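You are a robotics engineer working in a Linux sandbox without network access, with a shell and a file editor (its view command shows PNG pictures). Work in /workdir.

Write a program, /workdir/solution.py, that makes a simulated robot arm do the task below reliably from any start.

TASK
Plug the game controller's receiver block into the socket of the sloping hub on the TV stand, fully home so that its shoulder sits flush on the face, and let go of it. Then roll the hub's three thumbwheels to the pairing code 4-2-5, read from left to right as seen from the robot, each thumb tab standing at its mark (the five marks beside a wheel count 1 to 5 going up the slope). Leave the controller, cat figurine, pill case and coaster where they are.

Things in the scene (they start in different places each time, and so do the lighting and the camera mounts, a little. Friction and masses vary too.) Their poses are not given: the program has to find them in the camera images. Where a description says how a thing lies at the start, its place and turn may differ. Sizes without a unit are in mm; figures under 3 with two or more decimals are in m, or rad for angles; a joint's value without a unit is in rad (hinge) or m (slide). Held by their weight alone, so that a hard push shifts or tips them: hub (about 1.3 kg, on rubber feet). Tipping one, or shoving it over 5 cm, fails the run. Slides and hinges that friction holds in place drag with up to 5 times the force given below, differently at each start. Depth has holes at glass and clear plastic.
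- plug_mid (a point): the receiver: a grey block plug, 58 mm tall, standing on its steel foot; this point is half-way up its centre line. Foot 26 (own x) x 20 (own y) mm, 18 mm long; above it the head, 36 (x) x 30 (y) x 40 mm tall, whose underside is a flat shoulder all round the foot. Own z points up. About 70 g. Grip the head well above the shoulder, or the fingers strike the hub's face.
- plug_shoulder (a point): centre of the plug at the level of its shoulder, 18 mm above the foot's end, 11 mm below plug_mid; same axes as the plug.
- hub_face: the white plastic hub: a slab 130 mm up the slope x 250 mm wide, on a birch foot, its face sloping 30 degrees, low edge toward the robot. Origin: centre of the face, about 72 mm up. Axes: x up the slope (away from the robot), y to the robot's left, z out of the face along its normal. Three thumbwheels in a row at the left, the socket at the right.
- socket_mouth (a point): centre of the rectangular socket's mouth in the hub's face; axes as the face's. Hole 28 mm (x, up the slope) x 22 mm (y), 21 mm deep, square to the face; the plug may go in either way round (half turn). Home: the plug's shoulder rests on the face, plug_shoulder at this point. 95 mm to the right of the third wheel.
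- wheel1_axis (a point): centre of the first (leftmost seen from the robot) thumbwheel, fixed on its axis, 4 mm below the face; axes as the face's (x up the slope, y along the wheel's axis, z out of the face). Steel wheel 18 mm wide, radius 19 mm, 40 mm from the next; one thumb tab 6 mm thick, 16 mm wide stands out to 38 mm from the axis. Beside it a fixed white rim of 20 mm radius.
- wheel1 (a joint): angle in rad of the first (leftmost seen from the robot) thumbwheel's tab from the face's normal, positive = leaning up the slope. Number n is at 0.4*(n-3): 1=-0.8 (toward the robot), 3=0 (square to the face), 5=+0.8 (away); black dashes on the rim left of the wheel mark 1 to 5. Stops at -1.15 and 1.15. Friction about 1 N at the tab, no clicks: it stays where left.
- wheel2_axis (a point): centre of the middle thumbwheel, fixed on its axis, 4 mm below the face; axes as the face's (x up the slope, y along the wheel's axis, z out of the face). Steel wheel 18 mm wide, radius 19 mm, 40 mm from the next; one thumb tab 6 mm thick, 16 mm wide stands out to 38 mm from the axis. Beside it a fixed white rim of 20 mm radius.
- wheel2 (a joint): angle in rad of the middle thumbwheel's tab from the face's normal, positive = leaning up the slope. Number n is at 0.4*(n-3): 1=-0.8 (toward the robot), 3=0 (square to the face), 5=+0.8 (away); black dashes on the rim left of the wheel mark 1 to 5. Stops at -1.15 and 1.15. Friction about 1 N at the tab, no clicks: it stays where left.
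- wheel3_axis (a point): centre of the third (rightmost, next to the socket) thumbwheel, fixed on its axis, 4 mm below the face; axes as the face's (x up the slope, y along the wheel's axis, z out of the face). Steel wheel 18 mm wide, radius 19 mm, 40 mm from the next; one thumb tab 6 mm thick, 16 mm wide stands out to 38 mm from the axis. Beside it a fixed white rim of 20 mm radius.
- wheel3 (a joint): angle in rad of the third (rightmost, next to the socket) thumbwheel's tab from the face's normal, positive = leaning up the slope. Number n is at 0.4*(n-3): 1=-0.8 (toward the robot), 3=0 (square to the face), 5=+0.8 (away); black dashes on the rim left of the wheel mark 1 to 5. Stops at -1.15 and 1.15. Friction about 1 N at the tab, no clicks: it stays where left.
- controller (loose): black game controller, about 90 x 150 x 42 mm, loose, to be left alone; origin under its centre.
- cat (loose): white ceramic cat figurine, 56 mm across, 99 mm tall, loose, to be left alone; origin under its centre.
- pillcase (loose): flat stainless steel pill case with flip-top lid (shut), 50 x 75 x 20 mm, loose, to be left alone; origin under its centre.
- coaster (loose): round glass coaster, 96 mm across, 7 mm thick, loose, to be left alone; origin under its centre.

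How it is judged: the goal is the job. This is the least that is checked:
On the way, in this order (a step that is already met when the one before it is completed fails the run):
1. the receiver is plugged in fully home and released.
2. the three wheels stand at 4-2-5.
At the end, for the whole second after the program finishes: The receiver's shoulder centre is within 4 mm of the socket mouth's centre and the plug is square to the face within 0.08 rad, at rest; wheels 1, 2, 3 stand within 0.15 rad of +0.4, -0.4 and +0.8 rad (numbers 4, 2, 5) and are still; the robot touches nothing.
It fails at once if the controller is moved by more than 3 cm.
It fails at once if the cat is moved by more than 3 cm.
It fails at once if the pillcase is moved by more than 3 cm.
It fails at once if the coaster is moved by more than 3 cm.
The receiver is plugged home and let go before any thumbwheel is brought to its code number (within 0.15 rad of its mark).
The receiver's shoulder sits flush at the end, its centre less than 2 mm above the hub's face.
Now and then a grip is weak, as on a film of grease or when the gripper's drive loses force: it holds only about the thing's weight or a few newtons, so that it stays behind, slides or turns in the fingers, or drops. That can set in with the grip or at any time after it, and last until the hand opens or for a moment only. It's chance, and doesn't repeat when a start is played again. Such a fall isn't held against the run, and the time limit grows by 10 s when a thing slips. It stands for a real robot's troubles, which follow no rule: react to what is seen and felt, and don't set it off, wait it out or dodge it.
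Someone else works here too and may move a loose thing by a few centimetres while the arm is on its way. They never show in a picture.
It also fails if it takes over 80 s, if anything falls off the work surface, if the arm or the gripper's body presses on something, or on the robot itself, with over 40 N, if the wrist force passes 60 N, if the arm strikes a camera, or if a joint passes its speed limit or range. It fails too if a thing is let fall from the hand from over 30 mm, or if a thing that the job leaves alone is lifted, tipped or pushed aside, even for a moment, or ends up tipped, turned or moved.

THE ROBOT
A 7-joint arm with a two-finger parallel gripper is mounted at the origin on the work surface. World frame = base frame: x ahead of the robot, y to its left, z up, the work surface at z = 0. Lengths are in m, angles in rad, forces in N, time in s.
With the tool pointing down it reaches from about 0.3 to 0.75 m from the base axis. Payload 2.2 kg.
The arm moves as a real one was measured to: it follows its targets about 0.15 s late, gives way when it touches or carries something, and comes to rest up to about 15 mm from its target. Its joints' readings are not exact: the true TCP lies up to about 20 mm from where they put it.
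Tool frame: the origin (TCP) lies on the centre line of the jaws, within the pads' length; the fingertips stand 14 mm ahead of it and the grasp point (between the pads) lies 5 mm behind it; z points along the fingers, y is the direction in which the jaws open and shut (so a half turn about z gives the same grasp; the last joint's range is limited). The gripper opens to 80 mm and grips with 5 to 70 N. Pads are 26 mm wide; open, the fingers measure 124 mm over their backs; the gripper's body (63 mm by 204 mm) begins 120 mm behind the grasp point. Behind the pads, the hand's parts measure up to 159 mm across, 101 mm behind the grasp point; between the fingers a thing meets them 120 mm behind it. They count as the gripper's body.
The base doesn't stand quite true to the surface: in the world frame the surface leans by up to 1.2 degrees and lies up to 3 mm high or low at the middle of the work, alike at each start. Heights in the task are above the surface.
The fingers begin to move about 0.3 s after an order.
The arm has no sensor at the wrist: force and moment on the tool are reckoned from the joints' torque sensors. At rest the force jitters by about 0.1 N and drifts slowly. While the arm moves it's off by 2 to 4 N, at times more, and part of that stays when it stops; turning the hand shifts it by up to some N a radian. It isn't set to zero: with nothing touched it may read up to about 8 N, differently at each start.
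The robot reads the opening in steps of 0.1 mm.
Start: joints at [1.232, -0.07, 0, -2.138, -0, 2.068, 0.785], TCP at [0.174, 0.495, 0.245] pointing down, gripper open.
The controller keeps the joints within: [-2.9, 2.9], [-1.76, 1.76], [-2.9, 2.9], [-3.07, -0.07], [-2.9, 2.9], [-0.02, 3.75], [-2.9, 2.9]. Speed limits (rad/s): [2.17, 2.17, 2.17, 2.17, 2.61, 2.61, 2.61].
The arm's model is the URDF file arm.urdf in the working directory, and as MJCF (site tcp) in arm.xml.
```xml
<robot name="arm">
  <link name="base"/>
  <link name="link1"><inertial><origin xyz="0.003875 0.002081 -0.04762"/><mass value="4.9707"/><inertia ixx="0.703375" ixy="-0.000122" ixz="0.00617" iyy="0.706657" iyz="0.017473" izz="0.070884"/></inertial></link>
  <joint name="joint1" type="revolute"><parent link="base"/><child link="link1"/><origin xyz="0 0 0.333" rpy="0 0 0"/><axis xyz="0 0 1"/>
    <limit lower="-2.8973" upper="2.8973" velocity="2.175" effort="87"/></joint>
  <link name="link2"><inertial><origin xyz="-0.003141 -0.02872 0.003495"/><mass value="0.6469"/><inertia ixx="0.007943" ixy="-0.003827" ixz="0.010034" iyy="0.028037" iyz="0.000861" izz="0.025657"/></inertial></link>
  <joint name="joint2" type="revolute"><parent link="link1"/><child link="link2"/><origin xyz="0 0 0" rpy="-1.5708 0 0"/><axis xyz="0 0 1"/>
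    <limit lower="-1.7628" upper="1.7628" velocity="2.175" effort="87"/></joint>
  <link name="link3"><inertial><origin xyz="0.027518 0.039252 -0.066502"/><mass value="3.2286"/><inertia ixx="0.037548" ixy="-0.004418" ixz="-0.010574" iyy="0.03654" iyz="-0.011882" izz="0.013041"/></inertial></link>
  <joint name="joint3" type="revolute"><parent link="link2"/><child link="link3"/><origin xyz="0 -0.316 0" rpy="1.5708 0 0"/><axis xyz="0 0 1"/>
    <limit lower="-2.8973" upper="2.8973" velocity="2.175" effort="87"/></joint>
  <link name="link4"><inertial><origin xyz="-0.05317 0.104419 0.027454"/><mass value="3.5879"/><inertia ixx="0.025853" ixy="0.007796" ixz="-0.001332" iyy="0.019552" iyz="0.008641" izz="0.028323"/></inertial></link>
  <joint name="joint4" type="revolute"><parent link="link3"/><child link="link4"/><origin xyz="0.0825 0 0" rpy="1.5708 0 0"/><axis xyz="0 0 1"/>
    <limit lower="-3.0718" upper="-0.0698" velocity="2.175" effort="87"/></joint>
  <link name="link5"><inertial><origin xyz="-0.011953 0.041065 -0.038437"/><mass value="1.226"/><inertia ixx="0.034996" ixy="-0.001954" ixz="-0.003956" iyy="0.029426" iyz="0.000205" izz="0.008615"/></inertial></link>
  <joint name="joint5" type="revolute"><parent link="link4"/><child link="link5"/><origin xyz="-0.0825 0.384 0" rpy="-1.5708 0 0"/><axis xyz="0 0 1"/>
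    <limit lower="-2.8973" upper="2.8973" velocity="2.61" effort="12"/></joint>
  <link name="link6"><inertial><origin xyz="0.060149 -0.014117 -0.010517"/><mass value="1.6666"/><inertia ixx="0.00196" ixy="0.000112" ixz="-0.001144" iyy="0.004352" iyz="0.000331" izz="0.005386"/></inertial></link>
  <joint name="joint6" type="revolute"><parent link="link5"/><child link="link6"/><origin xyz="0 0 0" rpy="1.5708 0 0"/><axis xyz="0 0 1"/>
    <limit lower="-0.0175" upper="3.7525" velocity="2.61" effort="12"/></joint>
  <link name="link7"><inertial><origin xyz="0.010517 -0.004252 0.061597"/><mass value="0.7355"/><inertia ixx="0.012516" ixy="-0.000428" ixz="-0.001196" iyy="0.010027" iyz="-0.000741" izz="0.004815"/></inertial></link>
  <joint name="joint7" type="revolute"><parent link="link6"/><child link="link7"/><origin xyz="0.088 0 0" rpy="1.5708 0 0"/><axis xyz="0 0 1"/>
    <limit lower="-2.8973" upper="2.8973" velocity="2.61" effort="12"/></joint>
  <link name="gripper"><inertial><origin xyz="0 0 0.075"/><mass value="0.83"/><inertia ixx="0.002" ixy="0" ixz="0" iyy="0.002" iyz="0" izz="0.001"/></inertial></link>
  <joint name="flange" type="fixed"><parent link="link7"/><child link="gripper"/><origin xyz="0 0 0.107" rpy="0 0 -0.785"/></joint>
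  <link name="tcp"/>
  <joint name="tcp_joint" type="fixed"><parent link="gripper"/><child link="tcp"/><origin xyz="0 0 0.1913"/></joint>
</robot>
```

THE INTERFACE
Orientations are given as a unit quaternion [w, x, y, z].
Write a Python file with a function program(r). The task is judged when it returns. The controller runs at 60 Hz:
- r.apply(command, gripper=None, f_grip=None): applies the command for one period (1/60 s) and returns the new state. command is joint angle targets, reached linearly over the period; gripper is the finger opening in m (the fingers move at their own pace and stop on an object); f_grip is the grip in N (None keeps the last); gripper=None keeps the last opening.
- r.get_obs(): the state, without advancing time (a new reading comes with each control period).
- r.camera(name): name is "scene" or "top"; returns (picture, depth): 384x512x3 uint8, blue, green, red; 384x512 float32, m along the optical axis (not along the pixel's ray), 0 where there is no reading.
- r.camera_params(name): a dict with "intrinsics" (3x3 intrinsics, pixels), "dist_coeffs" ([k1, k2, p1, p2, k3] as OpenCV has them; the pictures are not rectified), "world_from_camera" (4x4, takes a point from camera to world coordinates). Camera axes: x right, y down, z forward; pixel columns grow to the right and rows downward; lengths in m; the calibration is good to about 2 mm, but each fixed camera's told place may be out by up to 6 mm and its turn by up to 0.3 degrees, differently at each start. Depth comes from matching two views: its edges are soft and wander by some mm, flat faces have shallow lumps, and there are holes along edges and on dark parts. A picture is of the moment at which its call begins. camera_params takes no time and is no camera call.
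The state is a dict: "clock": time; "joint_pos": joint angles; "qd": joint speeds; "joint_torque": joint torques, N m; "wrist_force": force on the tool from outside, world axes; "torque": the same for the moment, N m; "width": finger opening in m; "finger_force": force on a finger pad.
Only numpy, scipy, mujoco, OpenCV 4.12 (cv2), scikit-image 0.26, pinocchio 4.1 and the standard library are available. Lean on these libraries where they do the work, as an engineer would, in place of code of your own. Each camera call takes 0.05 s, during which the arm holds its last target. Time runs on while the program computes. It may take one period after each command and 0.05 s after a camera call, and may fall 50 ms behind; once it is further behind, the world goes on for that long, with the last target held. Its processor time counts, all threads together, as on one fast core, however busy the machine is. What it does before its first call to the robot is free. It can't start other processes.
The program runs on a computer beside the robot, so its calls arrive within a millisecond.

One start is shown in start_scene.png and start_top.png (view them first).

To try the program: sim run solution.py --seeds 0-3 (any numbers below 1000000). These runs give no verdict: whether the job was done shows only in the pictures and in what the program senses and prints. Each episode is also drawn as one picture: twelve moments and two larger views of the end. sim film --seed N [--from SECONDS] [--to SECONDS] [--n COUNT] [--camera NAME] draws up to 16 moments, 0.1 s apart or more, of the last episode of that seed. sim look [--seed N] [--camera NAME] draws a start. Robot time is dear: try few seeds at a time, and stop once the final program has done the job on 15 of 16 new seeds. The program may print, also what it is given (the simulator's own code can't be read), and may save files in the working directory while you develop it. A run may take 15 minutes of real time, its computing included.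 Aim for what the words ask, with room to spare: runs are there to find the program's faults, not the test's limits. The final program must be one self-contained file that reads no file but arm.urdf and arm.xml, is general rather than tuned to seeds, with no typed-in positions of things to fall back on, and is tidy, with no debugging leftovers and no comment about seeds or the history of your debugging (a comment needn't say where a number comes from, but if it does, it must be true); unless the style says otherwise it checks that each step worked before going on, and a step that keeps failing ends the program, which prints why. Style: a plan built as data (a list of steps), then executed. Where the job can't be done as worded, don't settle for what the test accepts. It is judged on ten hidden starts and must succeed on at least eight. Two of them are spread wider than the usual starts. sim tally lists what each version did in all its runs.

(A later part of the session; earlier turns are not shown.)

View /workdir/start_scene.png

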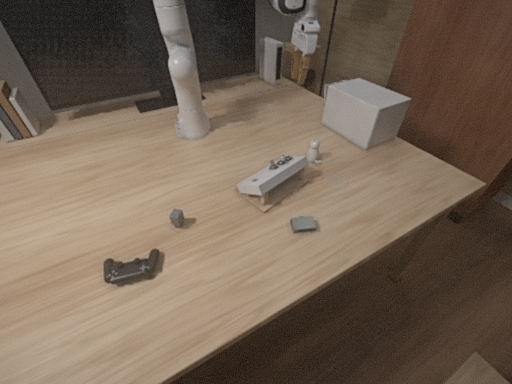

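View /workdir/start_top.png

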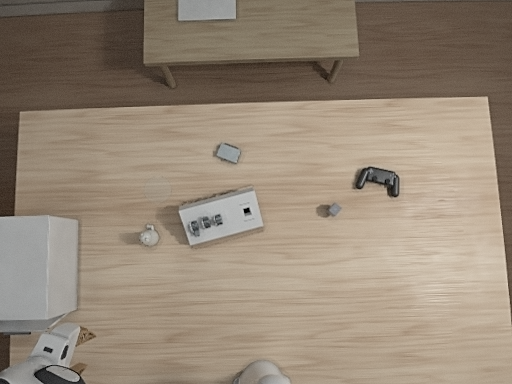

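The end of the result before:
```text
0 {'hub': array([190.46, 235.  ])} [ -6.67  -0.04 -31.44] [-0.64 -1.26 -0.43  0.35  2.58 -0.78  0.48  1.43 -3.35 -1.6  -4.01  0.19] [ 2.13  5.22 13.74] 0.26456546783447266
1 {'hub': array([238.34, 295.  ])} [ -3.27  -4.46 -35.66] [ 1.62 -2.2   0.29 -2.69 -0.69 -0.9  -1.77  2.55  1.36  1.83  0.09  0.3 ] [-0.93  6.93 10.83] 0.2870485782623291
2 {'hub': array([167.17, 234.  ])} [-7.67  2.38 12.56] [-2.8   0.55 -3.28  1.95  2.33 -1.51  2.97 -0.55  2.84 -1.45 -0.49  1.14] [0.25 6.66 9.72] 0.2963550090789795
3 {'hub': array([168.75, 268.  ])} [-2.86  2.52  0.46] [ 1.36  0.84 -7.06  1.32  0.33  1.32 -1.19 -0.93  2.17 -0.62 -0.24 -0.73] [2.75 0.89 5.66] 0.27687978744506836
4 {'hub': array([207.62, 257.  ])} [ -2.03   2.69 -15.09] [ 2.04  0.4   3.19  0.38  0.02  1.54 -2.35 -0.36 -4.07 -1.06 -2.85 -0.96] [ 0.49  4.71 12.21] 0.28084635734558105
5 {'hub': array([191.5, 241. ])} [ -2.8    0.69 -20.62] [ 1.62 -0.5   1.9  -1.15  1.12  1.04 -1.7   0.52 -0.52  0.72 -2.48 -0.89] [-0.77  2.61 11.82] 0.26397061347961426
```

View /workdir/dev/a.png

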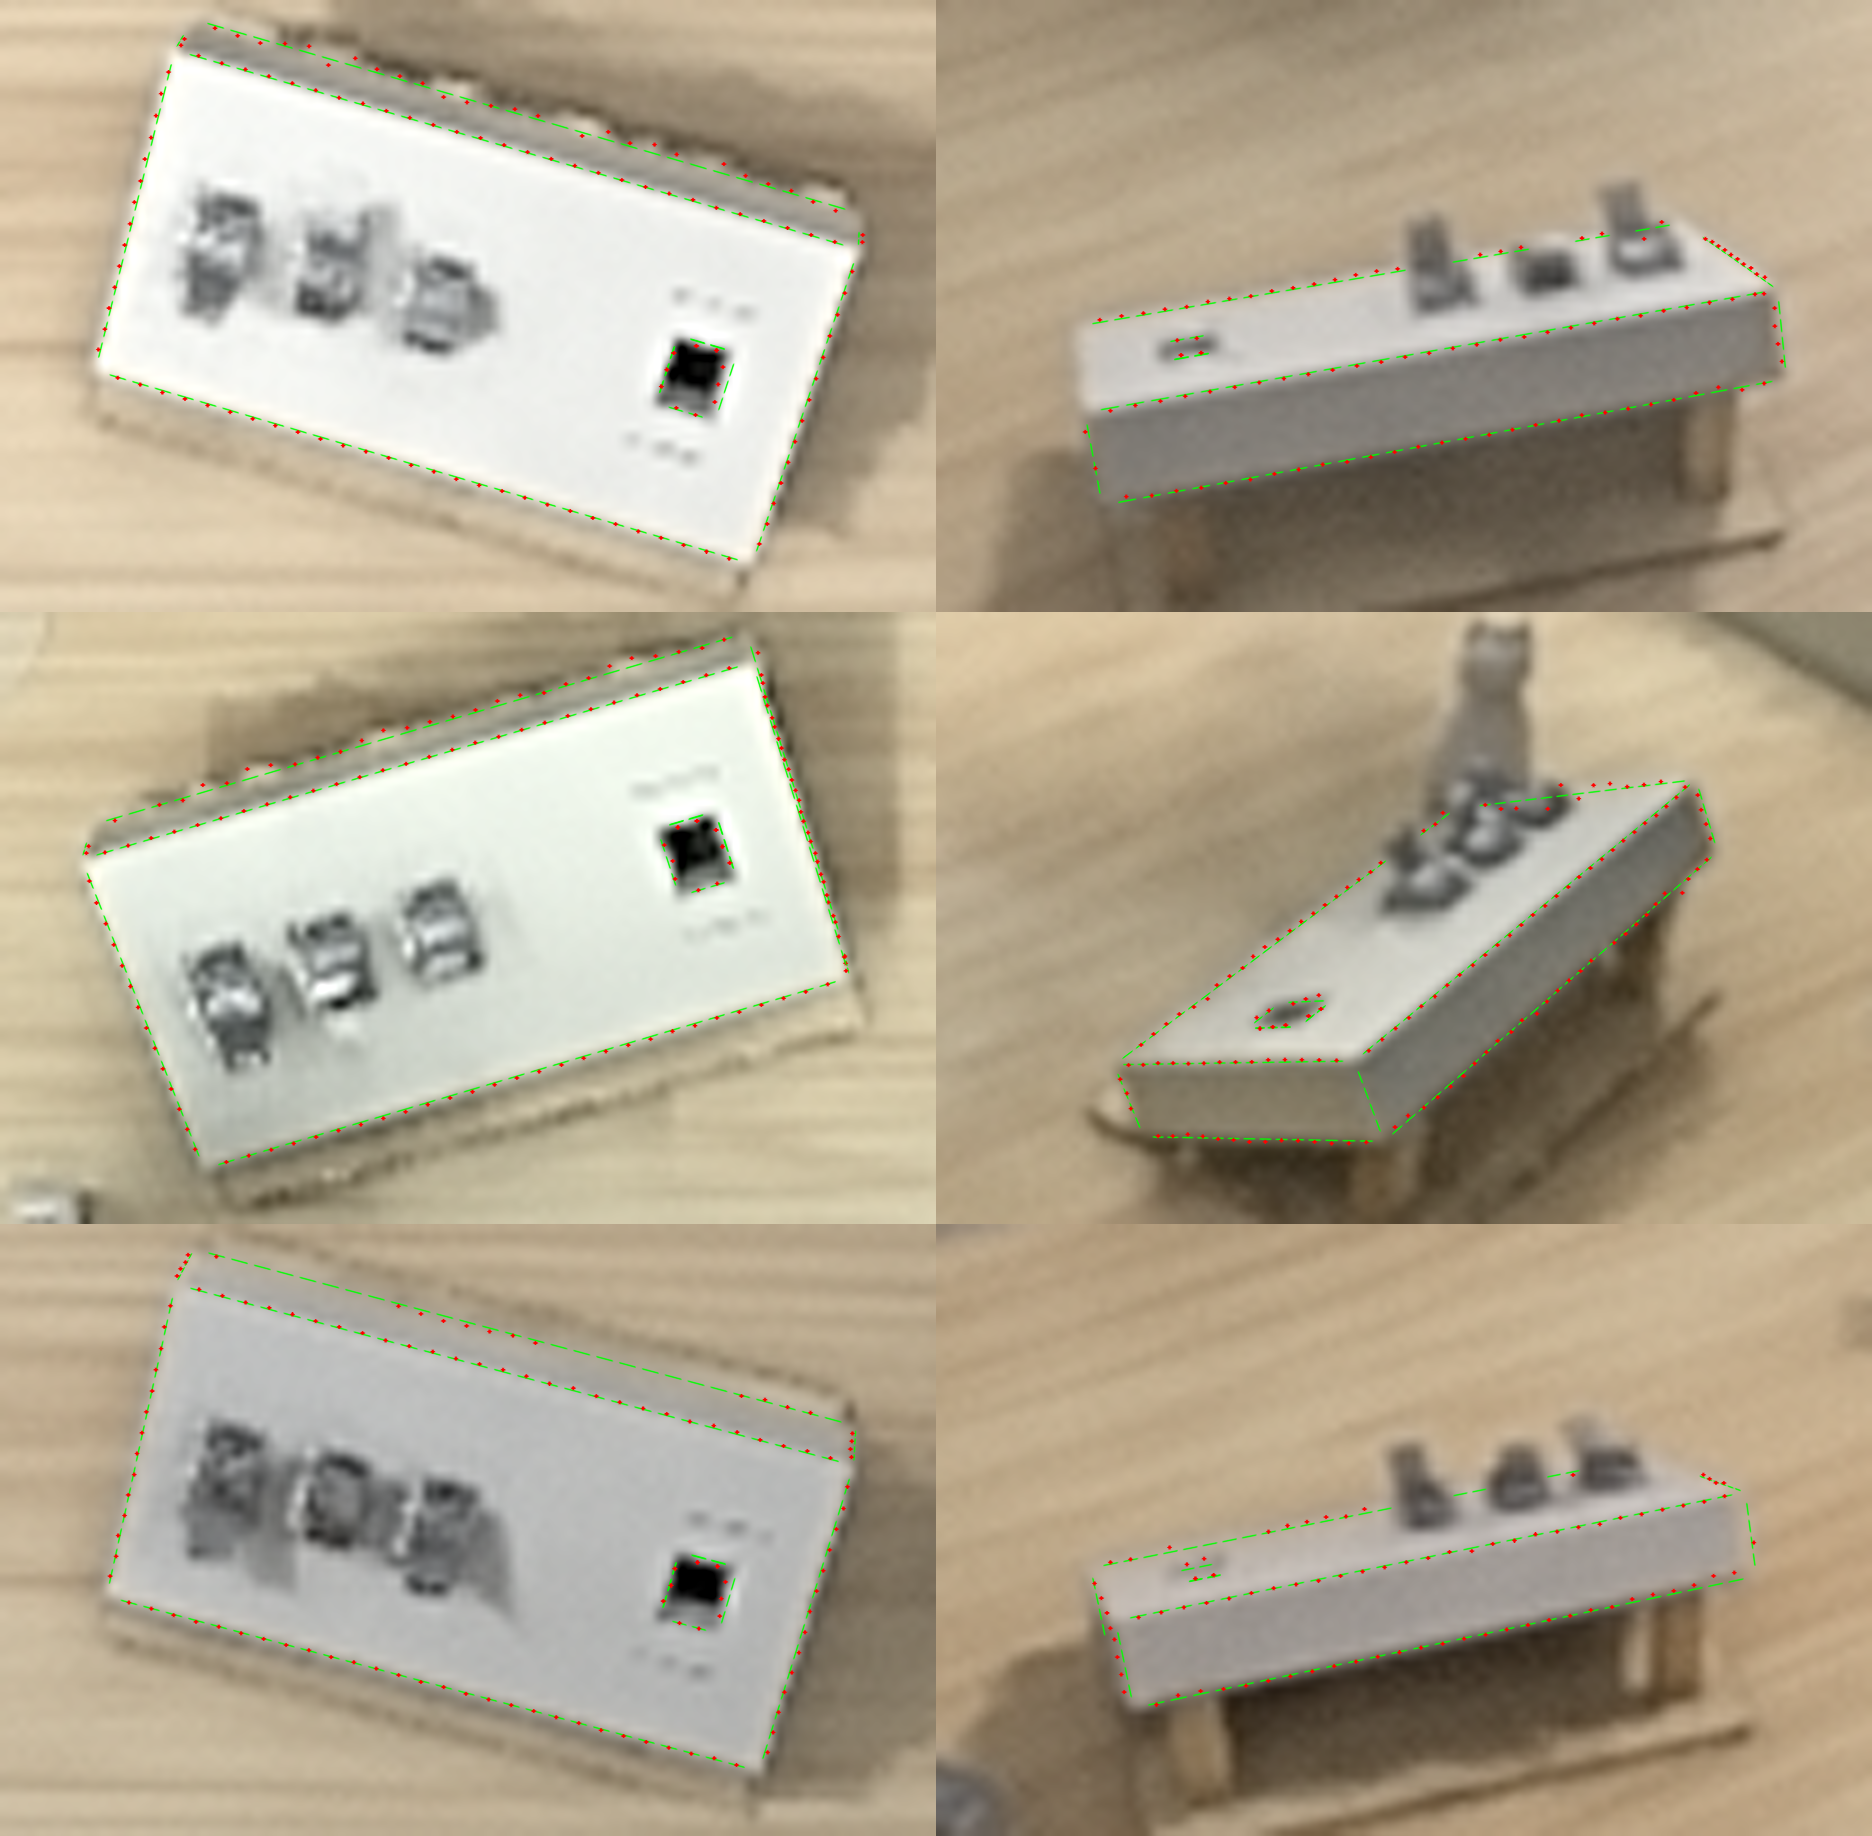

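```bash
cd /workdir; python - <<'E'
s=open('dev/core.py').read()
s=s.replace('''        profile = self.camera.sample(grid).mean(1)
        step = profile[:, len(offsets):] - profile[:, :len(offsets)]
''','''        profile = np.maximum(self.camera.sample(grid).mean(1), 1)
        level = profile.mean((1, 2), keepdims=True)
        profile = level / GAMMA * (profile / level) ** GAMMA
        step = profile[:, len(offsets):] - profile[:, :len(offsets)]
''').replace('CAMERAS = ("top", "scene")','CAMERAS = ("top", "scene")\nGAMMA = 1.0')
open('dev/core.py','w').write(s)
E
cat > dev/t2.py <<'E'
import sys,io,contextlib;sys.path.insert(0,'dev')
from t1 import *
from multiprocessing import Pool
def f(a):
    g,th,h=a;core.GAMMA=g;core.SLAB=box((-65,65),(-125,125),(-th,0));core.FACE_HEIGHT=h*MM;A=0;S=[];Z=[]
    for k in range(6):
        with contextlib.redirect_stdout(io.StringIO()): b=start(k)
        A+=sum(v.agreement() for v in b.views);v=b.views[0];r=v.residual(b.x)
        m=(abs(v.points[:,0])<.015)&(abs(v.points[:,1]+.085)<.012)
        T=b.in_camera('top','hub',b.x);P=v.points[m]
        out=np.sign(P[:,:2]-SOCKET[:2])*(abs(P[:,:2]-SOCKET[:2])>[.0139,.0109])
        J=np.array([np.sum((v.camera.project(carry(T,P+e*1e-3))-v.camera.project(carry(T,P)))*v.normals[m],1) for e in np.eye(3)[:2]]).T
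        S.append(np.linalg.lstsq(np.c_[J,(J*out).sum(1)],r[m],rcond=None)[0]);Z.append(np.r_[b.x[:12],b.x[b.TABLE]])
    return a,round(A),np.mean(S,0),np.std(S,0),np.mean(Z,0)*1e3
for r in Pool(4).map(f,[(g,th,h) for g in(1,1.6,2.2) for th,h in((33,72),(34,72),(35,72),(36,72),(35,70),(35,74))]):print(*r)
E
OMP_NUM_THREADS=1 python dev/t2.py
cat > dev/t3.py <<'E'
import sys;sys.path.insert(0,'dev')
from t1 import *
log,shots,P=pickle.load(open('dev/ex.pkl','rb'))
def go(pr=True):
  b=start(0);R={n:[] for n in CAMERAS};V=[]
  for i in (6,7,1,2,3,4,5,8,9):
    o,s=shots[i]
    for n in CAMERAS:b.cameras[n].load(s[n])
    b.set_hand(o['joint_pos'],o['width']);b.forget(b.SLACK,MM);T0=b.frame('hand');t=time.time()
    r=b.fit({'hand':8 if i==6 else 4});t=time.time()-t;V+=[(v,b.x.copy(),v.residual(b.x),v.points,o['width'],b.in_camera(v.name,'hand',b.x)) for v in b.views]
    if pr:print(i,r,'innov',twist(T0,b.frame('hand'))*1e3,'tot',twist(b.kinematics.tool(b.q),b.frame('hand'))[:3]*1e3,'dq',b.x[b.JOINTS]*1e3,b.x[b.SLACK]*1e3,'%.2f'%t)
    for n in CAMERAS:R[n].append(draw(b,n,carry(b.frame('hand'),[0,0,-.04]),(40,36),8))
  for n in CAMERAS:cv2.imwrite('dev/%s.png'%n,np.vstack([np.hstack(R[n][i:i+3]) for i in(0,3,6)]))
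  print(b.x[:12]*1e3);return V
if __name__=='__main__':go()
E
python dev/t3.py
```

View /workdir/dev/scene.png

```text
(1, 33, 72) 1121 [-0.77  0.76 -0.94] [0.39 0.38 0.3 ] [ 0.66 -0.48 -0.9  -0.03  0.84 -0.11 -0.77  0.58 -0.33 -0.35 -1.62  0.05  0.69  4.45 10.67]
(1, 34, 72) 1164 [-0.67  0.77 -0.94] [0.38 0.41 0.3 ] [ 0.52 -0.39 -0.9   0.02  0.94  0.08 -0.58  0.47 -0.27 -0.36 -1.65 -0.14  0.65  4.49 10.65]
(1, 35, 72) 1178 [-0.62  0.78 -0.93] [0.41 0.44 0.31] [ 0.22 -0.28 -0.88  0.05  0.94  0.23 -0.22  0.35 -0.27 -0.35 -1.53 -0.31  0.64  4.47 10.4 ]
(1, 36, 72) 1158 [-0.54  0.78 -0.93] [0.47 0.45 0.31] [-0.22 -0.16 -0.83  0.04  0.79  0.46  0.26  0.21 -0.35 -0.32 -1.23 -0.57  0.67  4.42  9.9 ]
(1, 35, 70) 1165 [-0.66  0.71 -0.91] [0.43 0.4  0.29] [-0.63  0.18 -0.9   0.19  1.24  0.26  0.6  -0.11 -0.32 -0.32 -1.51 -0.31  0.69  4.66 10.77]
(1, 35, 74) 1184 [-0.61  0.87 -0.95] [0.41 0.45 0.3 ] [ 1.06 -0.68 -0.84 -0.07  0.62  0.3  -1.02  0.73 -0.22 -0.39 -1.55 -0.37  0.59  4.27 10.02]
(1.6, 33, 72) 1181 [-0.52  0.51 -0.32] [0.32 0.35 0.23] [ 0.62 -0.55 -0.8  -0.01  0.95  0.1  -0.59  0.6  -0.29 -0.42 -1.71 -0.2   0.61  4.29  9.98]
(1.6, 34, 72) 1215 [-0.44  0.52 -0.3 ] [0.33 0.38 0.23] [ 0.41 -0.44 -0.79  0.03  1.01  0.28 -0.33  0.46 -0.25 -0.41 -1.68 -0.38  0.58  4.3   9.89]
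(1.6, 35, 72) 1214 [-0.38  0.53 -0.3 ] [0.36 0.39 0.23] [ 0.05 -0.31 -0.76  0.04  0.94  0.4   0.08  0.32 -0.28 -0.37 -1.48 -0.52  0.59  4.26  9.56]
(1.6, 36, 72) 1180 [-0.28  0.52 -0.28] [0.4  0.4  0.23] [-0.33 -0.22 -0.72  0.01  0.81  0.31  0.49  0.22 -0.36 -0.32 -1.22 -0.47  0.61  4.19  9.15]
(1.6, 35, 70) 1211 [-0.39  0.46 -0.27] [0.35 0.35 0.23] [-0.8   0.17 -0.8   0.18  1.24  0.38  0.89 -0.15 -0.34 -0.34 -1.45 -0.47  0.64  4.49  9.93]
(1.6, 35, 74) 1213 [-0.34  0.61 -0.29] [0.35 0.39 0.22] [ 0.9  -0.8  -0.71 -0.11  0.63  0.29 -0.74  0.81 -0.22 -0.41 -1.51 -0.45  0.53  4.02  9.18]
(2.2, 33, 72) 1209 [-0.41  0.37  0.11] [0.25 0.32 0.2 ] [ 0.56 -0.58 -0.71  0.02  1.02  0.23 -0.42  0.58 -0.27 -0.46 -1.77 -0.36  0.55  4.16  9.22]
(2.2, 34, 72) 1234 [-0.33  0.37  0.12] [0.29 0.34 0.19] [ 0.29 -0.45 -0.69  0.03  1.03  0.4  -0.1   0.42 -0.26 -0.42 -1.66 -0.53  0.53  4.14  9.04]
(2.2, 35, 72) 1221 [-0.23  0.41  0.12] [0.31 0.36 0.21] [-0.08 -0.32 -0.66  0.02  0.95  0.32  0.31  0.29 -0.3  -0.37 -1.45 -0.48  0.54  4.08  8.76]
(2.2, 36, 72) 1180 [-0.13  0.41  0.13] [0.4  0.36 0.21] [-0.3  -0.27 -0.63  0.    0.88  0.14  0.55  0.23 -0.34 -0.33 -1.31 -0.32  0.54  4.02  8.58]
(2.2, 35, 70) 1225 [-0.27  0.32  0.13] [0.32 0.34 0.22] [-0.93  0.18 -0.7   0.17  1.25  0.47  1.13 -0.21 -0.35 -0.34 -1.43 -0.58  0.59  4.31  9.13]
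(2.2, 35, 74) 1211 [-0.21  0.48  0.1 ] [0.32 0.37 0.2 ] [ 0.79 -0.83 -0.61 -0.12  0.65  0.3  -0.54  0.79 -0.23 -0.42 -1.48 -0.49  0.48  3.85  8.41]
0 {'hub': array([190.44, 235.  ])} [ -6.68  -0.03 -31.35] [-0.64 -1.26 -0.43  0.36  2.58 -0.75  0.48  1.42 -3.35 -1.61 -4.01  0.16] [ 2.13  5.22 13.74] 0.2330312728881836
6 {'hand': array([ 84.06, 100.  ])} innov [ -7.13  -1.03  -9.88   8.13  23.19 -13.12] tot [-7.13 -1.03 -9.88] dq [-0.15  6.67 -2.17 -9.67  6.56 -6.94  6.55] [-0.09  0.1  -0.02] 0.09
7 {'hand': array([ 85.74, 101.  ])} innov [ 0.12 -2.14  0.52 -3.6   2.04 -2.31] tot [-5.71 -6.19 -9.23] dq [ -0.41   5.    -3.57  -8.7    6.17 -13.26   5.33] [ 0.15 -0.3   0.31] 0.06
1 {'hand': array([39.03, 55.  ])} innov [ 0.89  1.49 -0.67  3.29 -0.36 -1.3 ] tot [-7.06  5.02 -8.08] dq [ -0.12   6.21  -2.12  -8.49  10.1  -13.54   6.04] [ 0.24 -0.02 -0.14] 0.03
2 {'hand': array([36.76, 51.  ])} innov [-1.33  0.09  1.09 -1.24  0.65 10.08] tot [-9.68  5.17 -6.54] dq [  0.49   4.01  -2.78  -9.87   7.52 -14.33  -2.24] [-0.69  0.22  0.6 ] 0.03
3 {'hand': array([30.41, 42.  ])} innov [-0.07  1.42  0.21  0.22  0.62  2.54] tot [-9.05  6.37 -6.95] dq [  0.58   3.23  -1.78 -10.5    7.17 -15.13  -3.44] [0.03 0.78 0.12] 0.03
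4 {'hand': array([62.19, 82.  ])} innov [ 0.25 -2.07 -5.64 -3.52  6.16  3.22] tot [ -5.44  -1.06 -18.75] dq [  0.92  10.39  -4.1   -9.03   6.3  -14.44  -9.28] [ 0.3  -0.46 -0.89] 0.05
5 {'hand': array([19.15, 29.  ])} innov [-0.29  0.41  0.25 -0.04 -0.01  0.08] tot [ -6.02  -0.18 -17.61] dq [  1.21  10.41  -4.25  -8.47   6.23 -14.95  -9.13] [-0.38  0.31  0.05] 0.03
8 {'hand': array([30.58, 44.  ])} innov [-0.33  0.06  0.19  0.85 -0.04 -0.71] tot [ -7.2   -5.89 -12.29] dq [  1.7   10.35  -4.64  -8.67   6.51 -14.59  -8.31] [-0.28 -0.06  0.2 ] 0.03
9 {'hand': array([77.68, 99.  ])} innov [-0.05 -0.14  0.15  1.4   0.09 -1.46] tot [ -8.91  -1.42 -12.65] dq [  2.95  10.6   -5.98  -8.48   7.58 -14.62  -7.63] [-0.1  -0.17  0.18] 0.06
[-2.19 -1.55 -3.02 -0.89  1.46 -0.07 -0.66  1.39 -4.35 -3.89 -5.78 -0.48]
```

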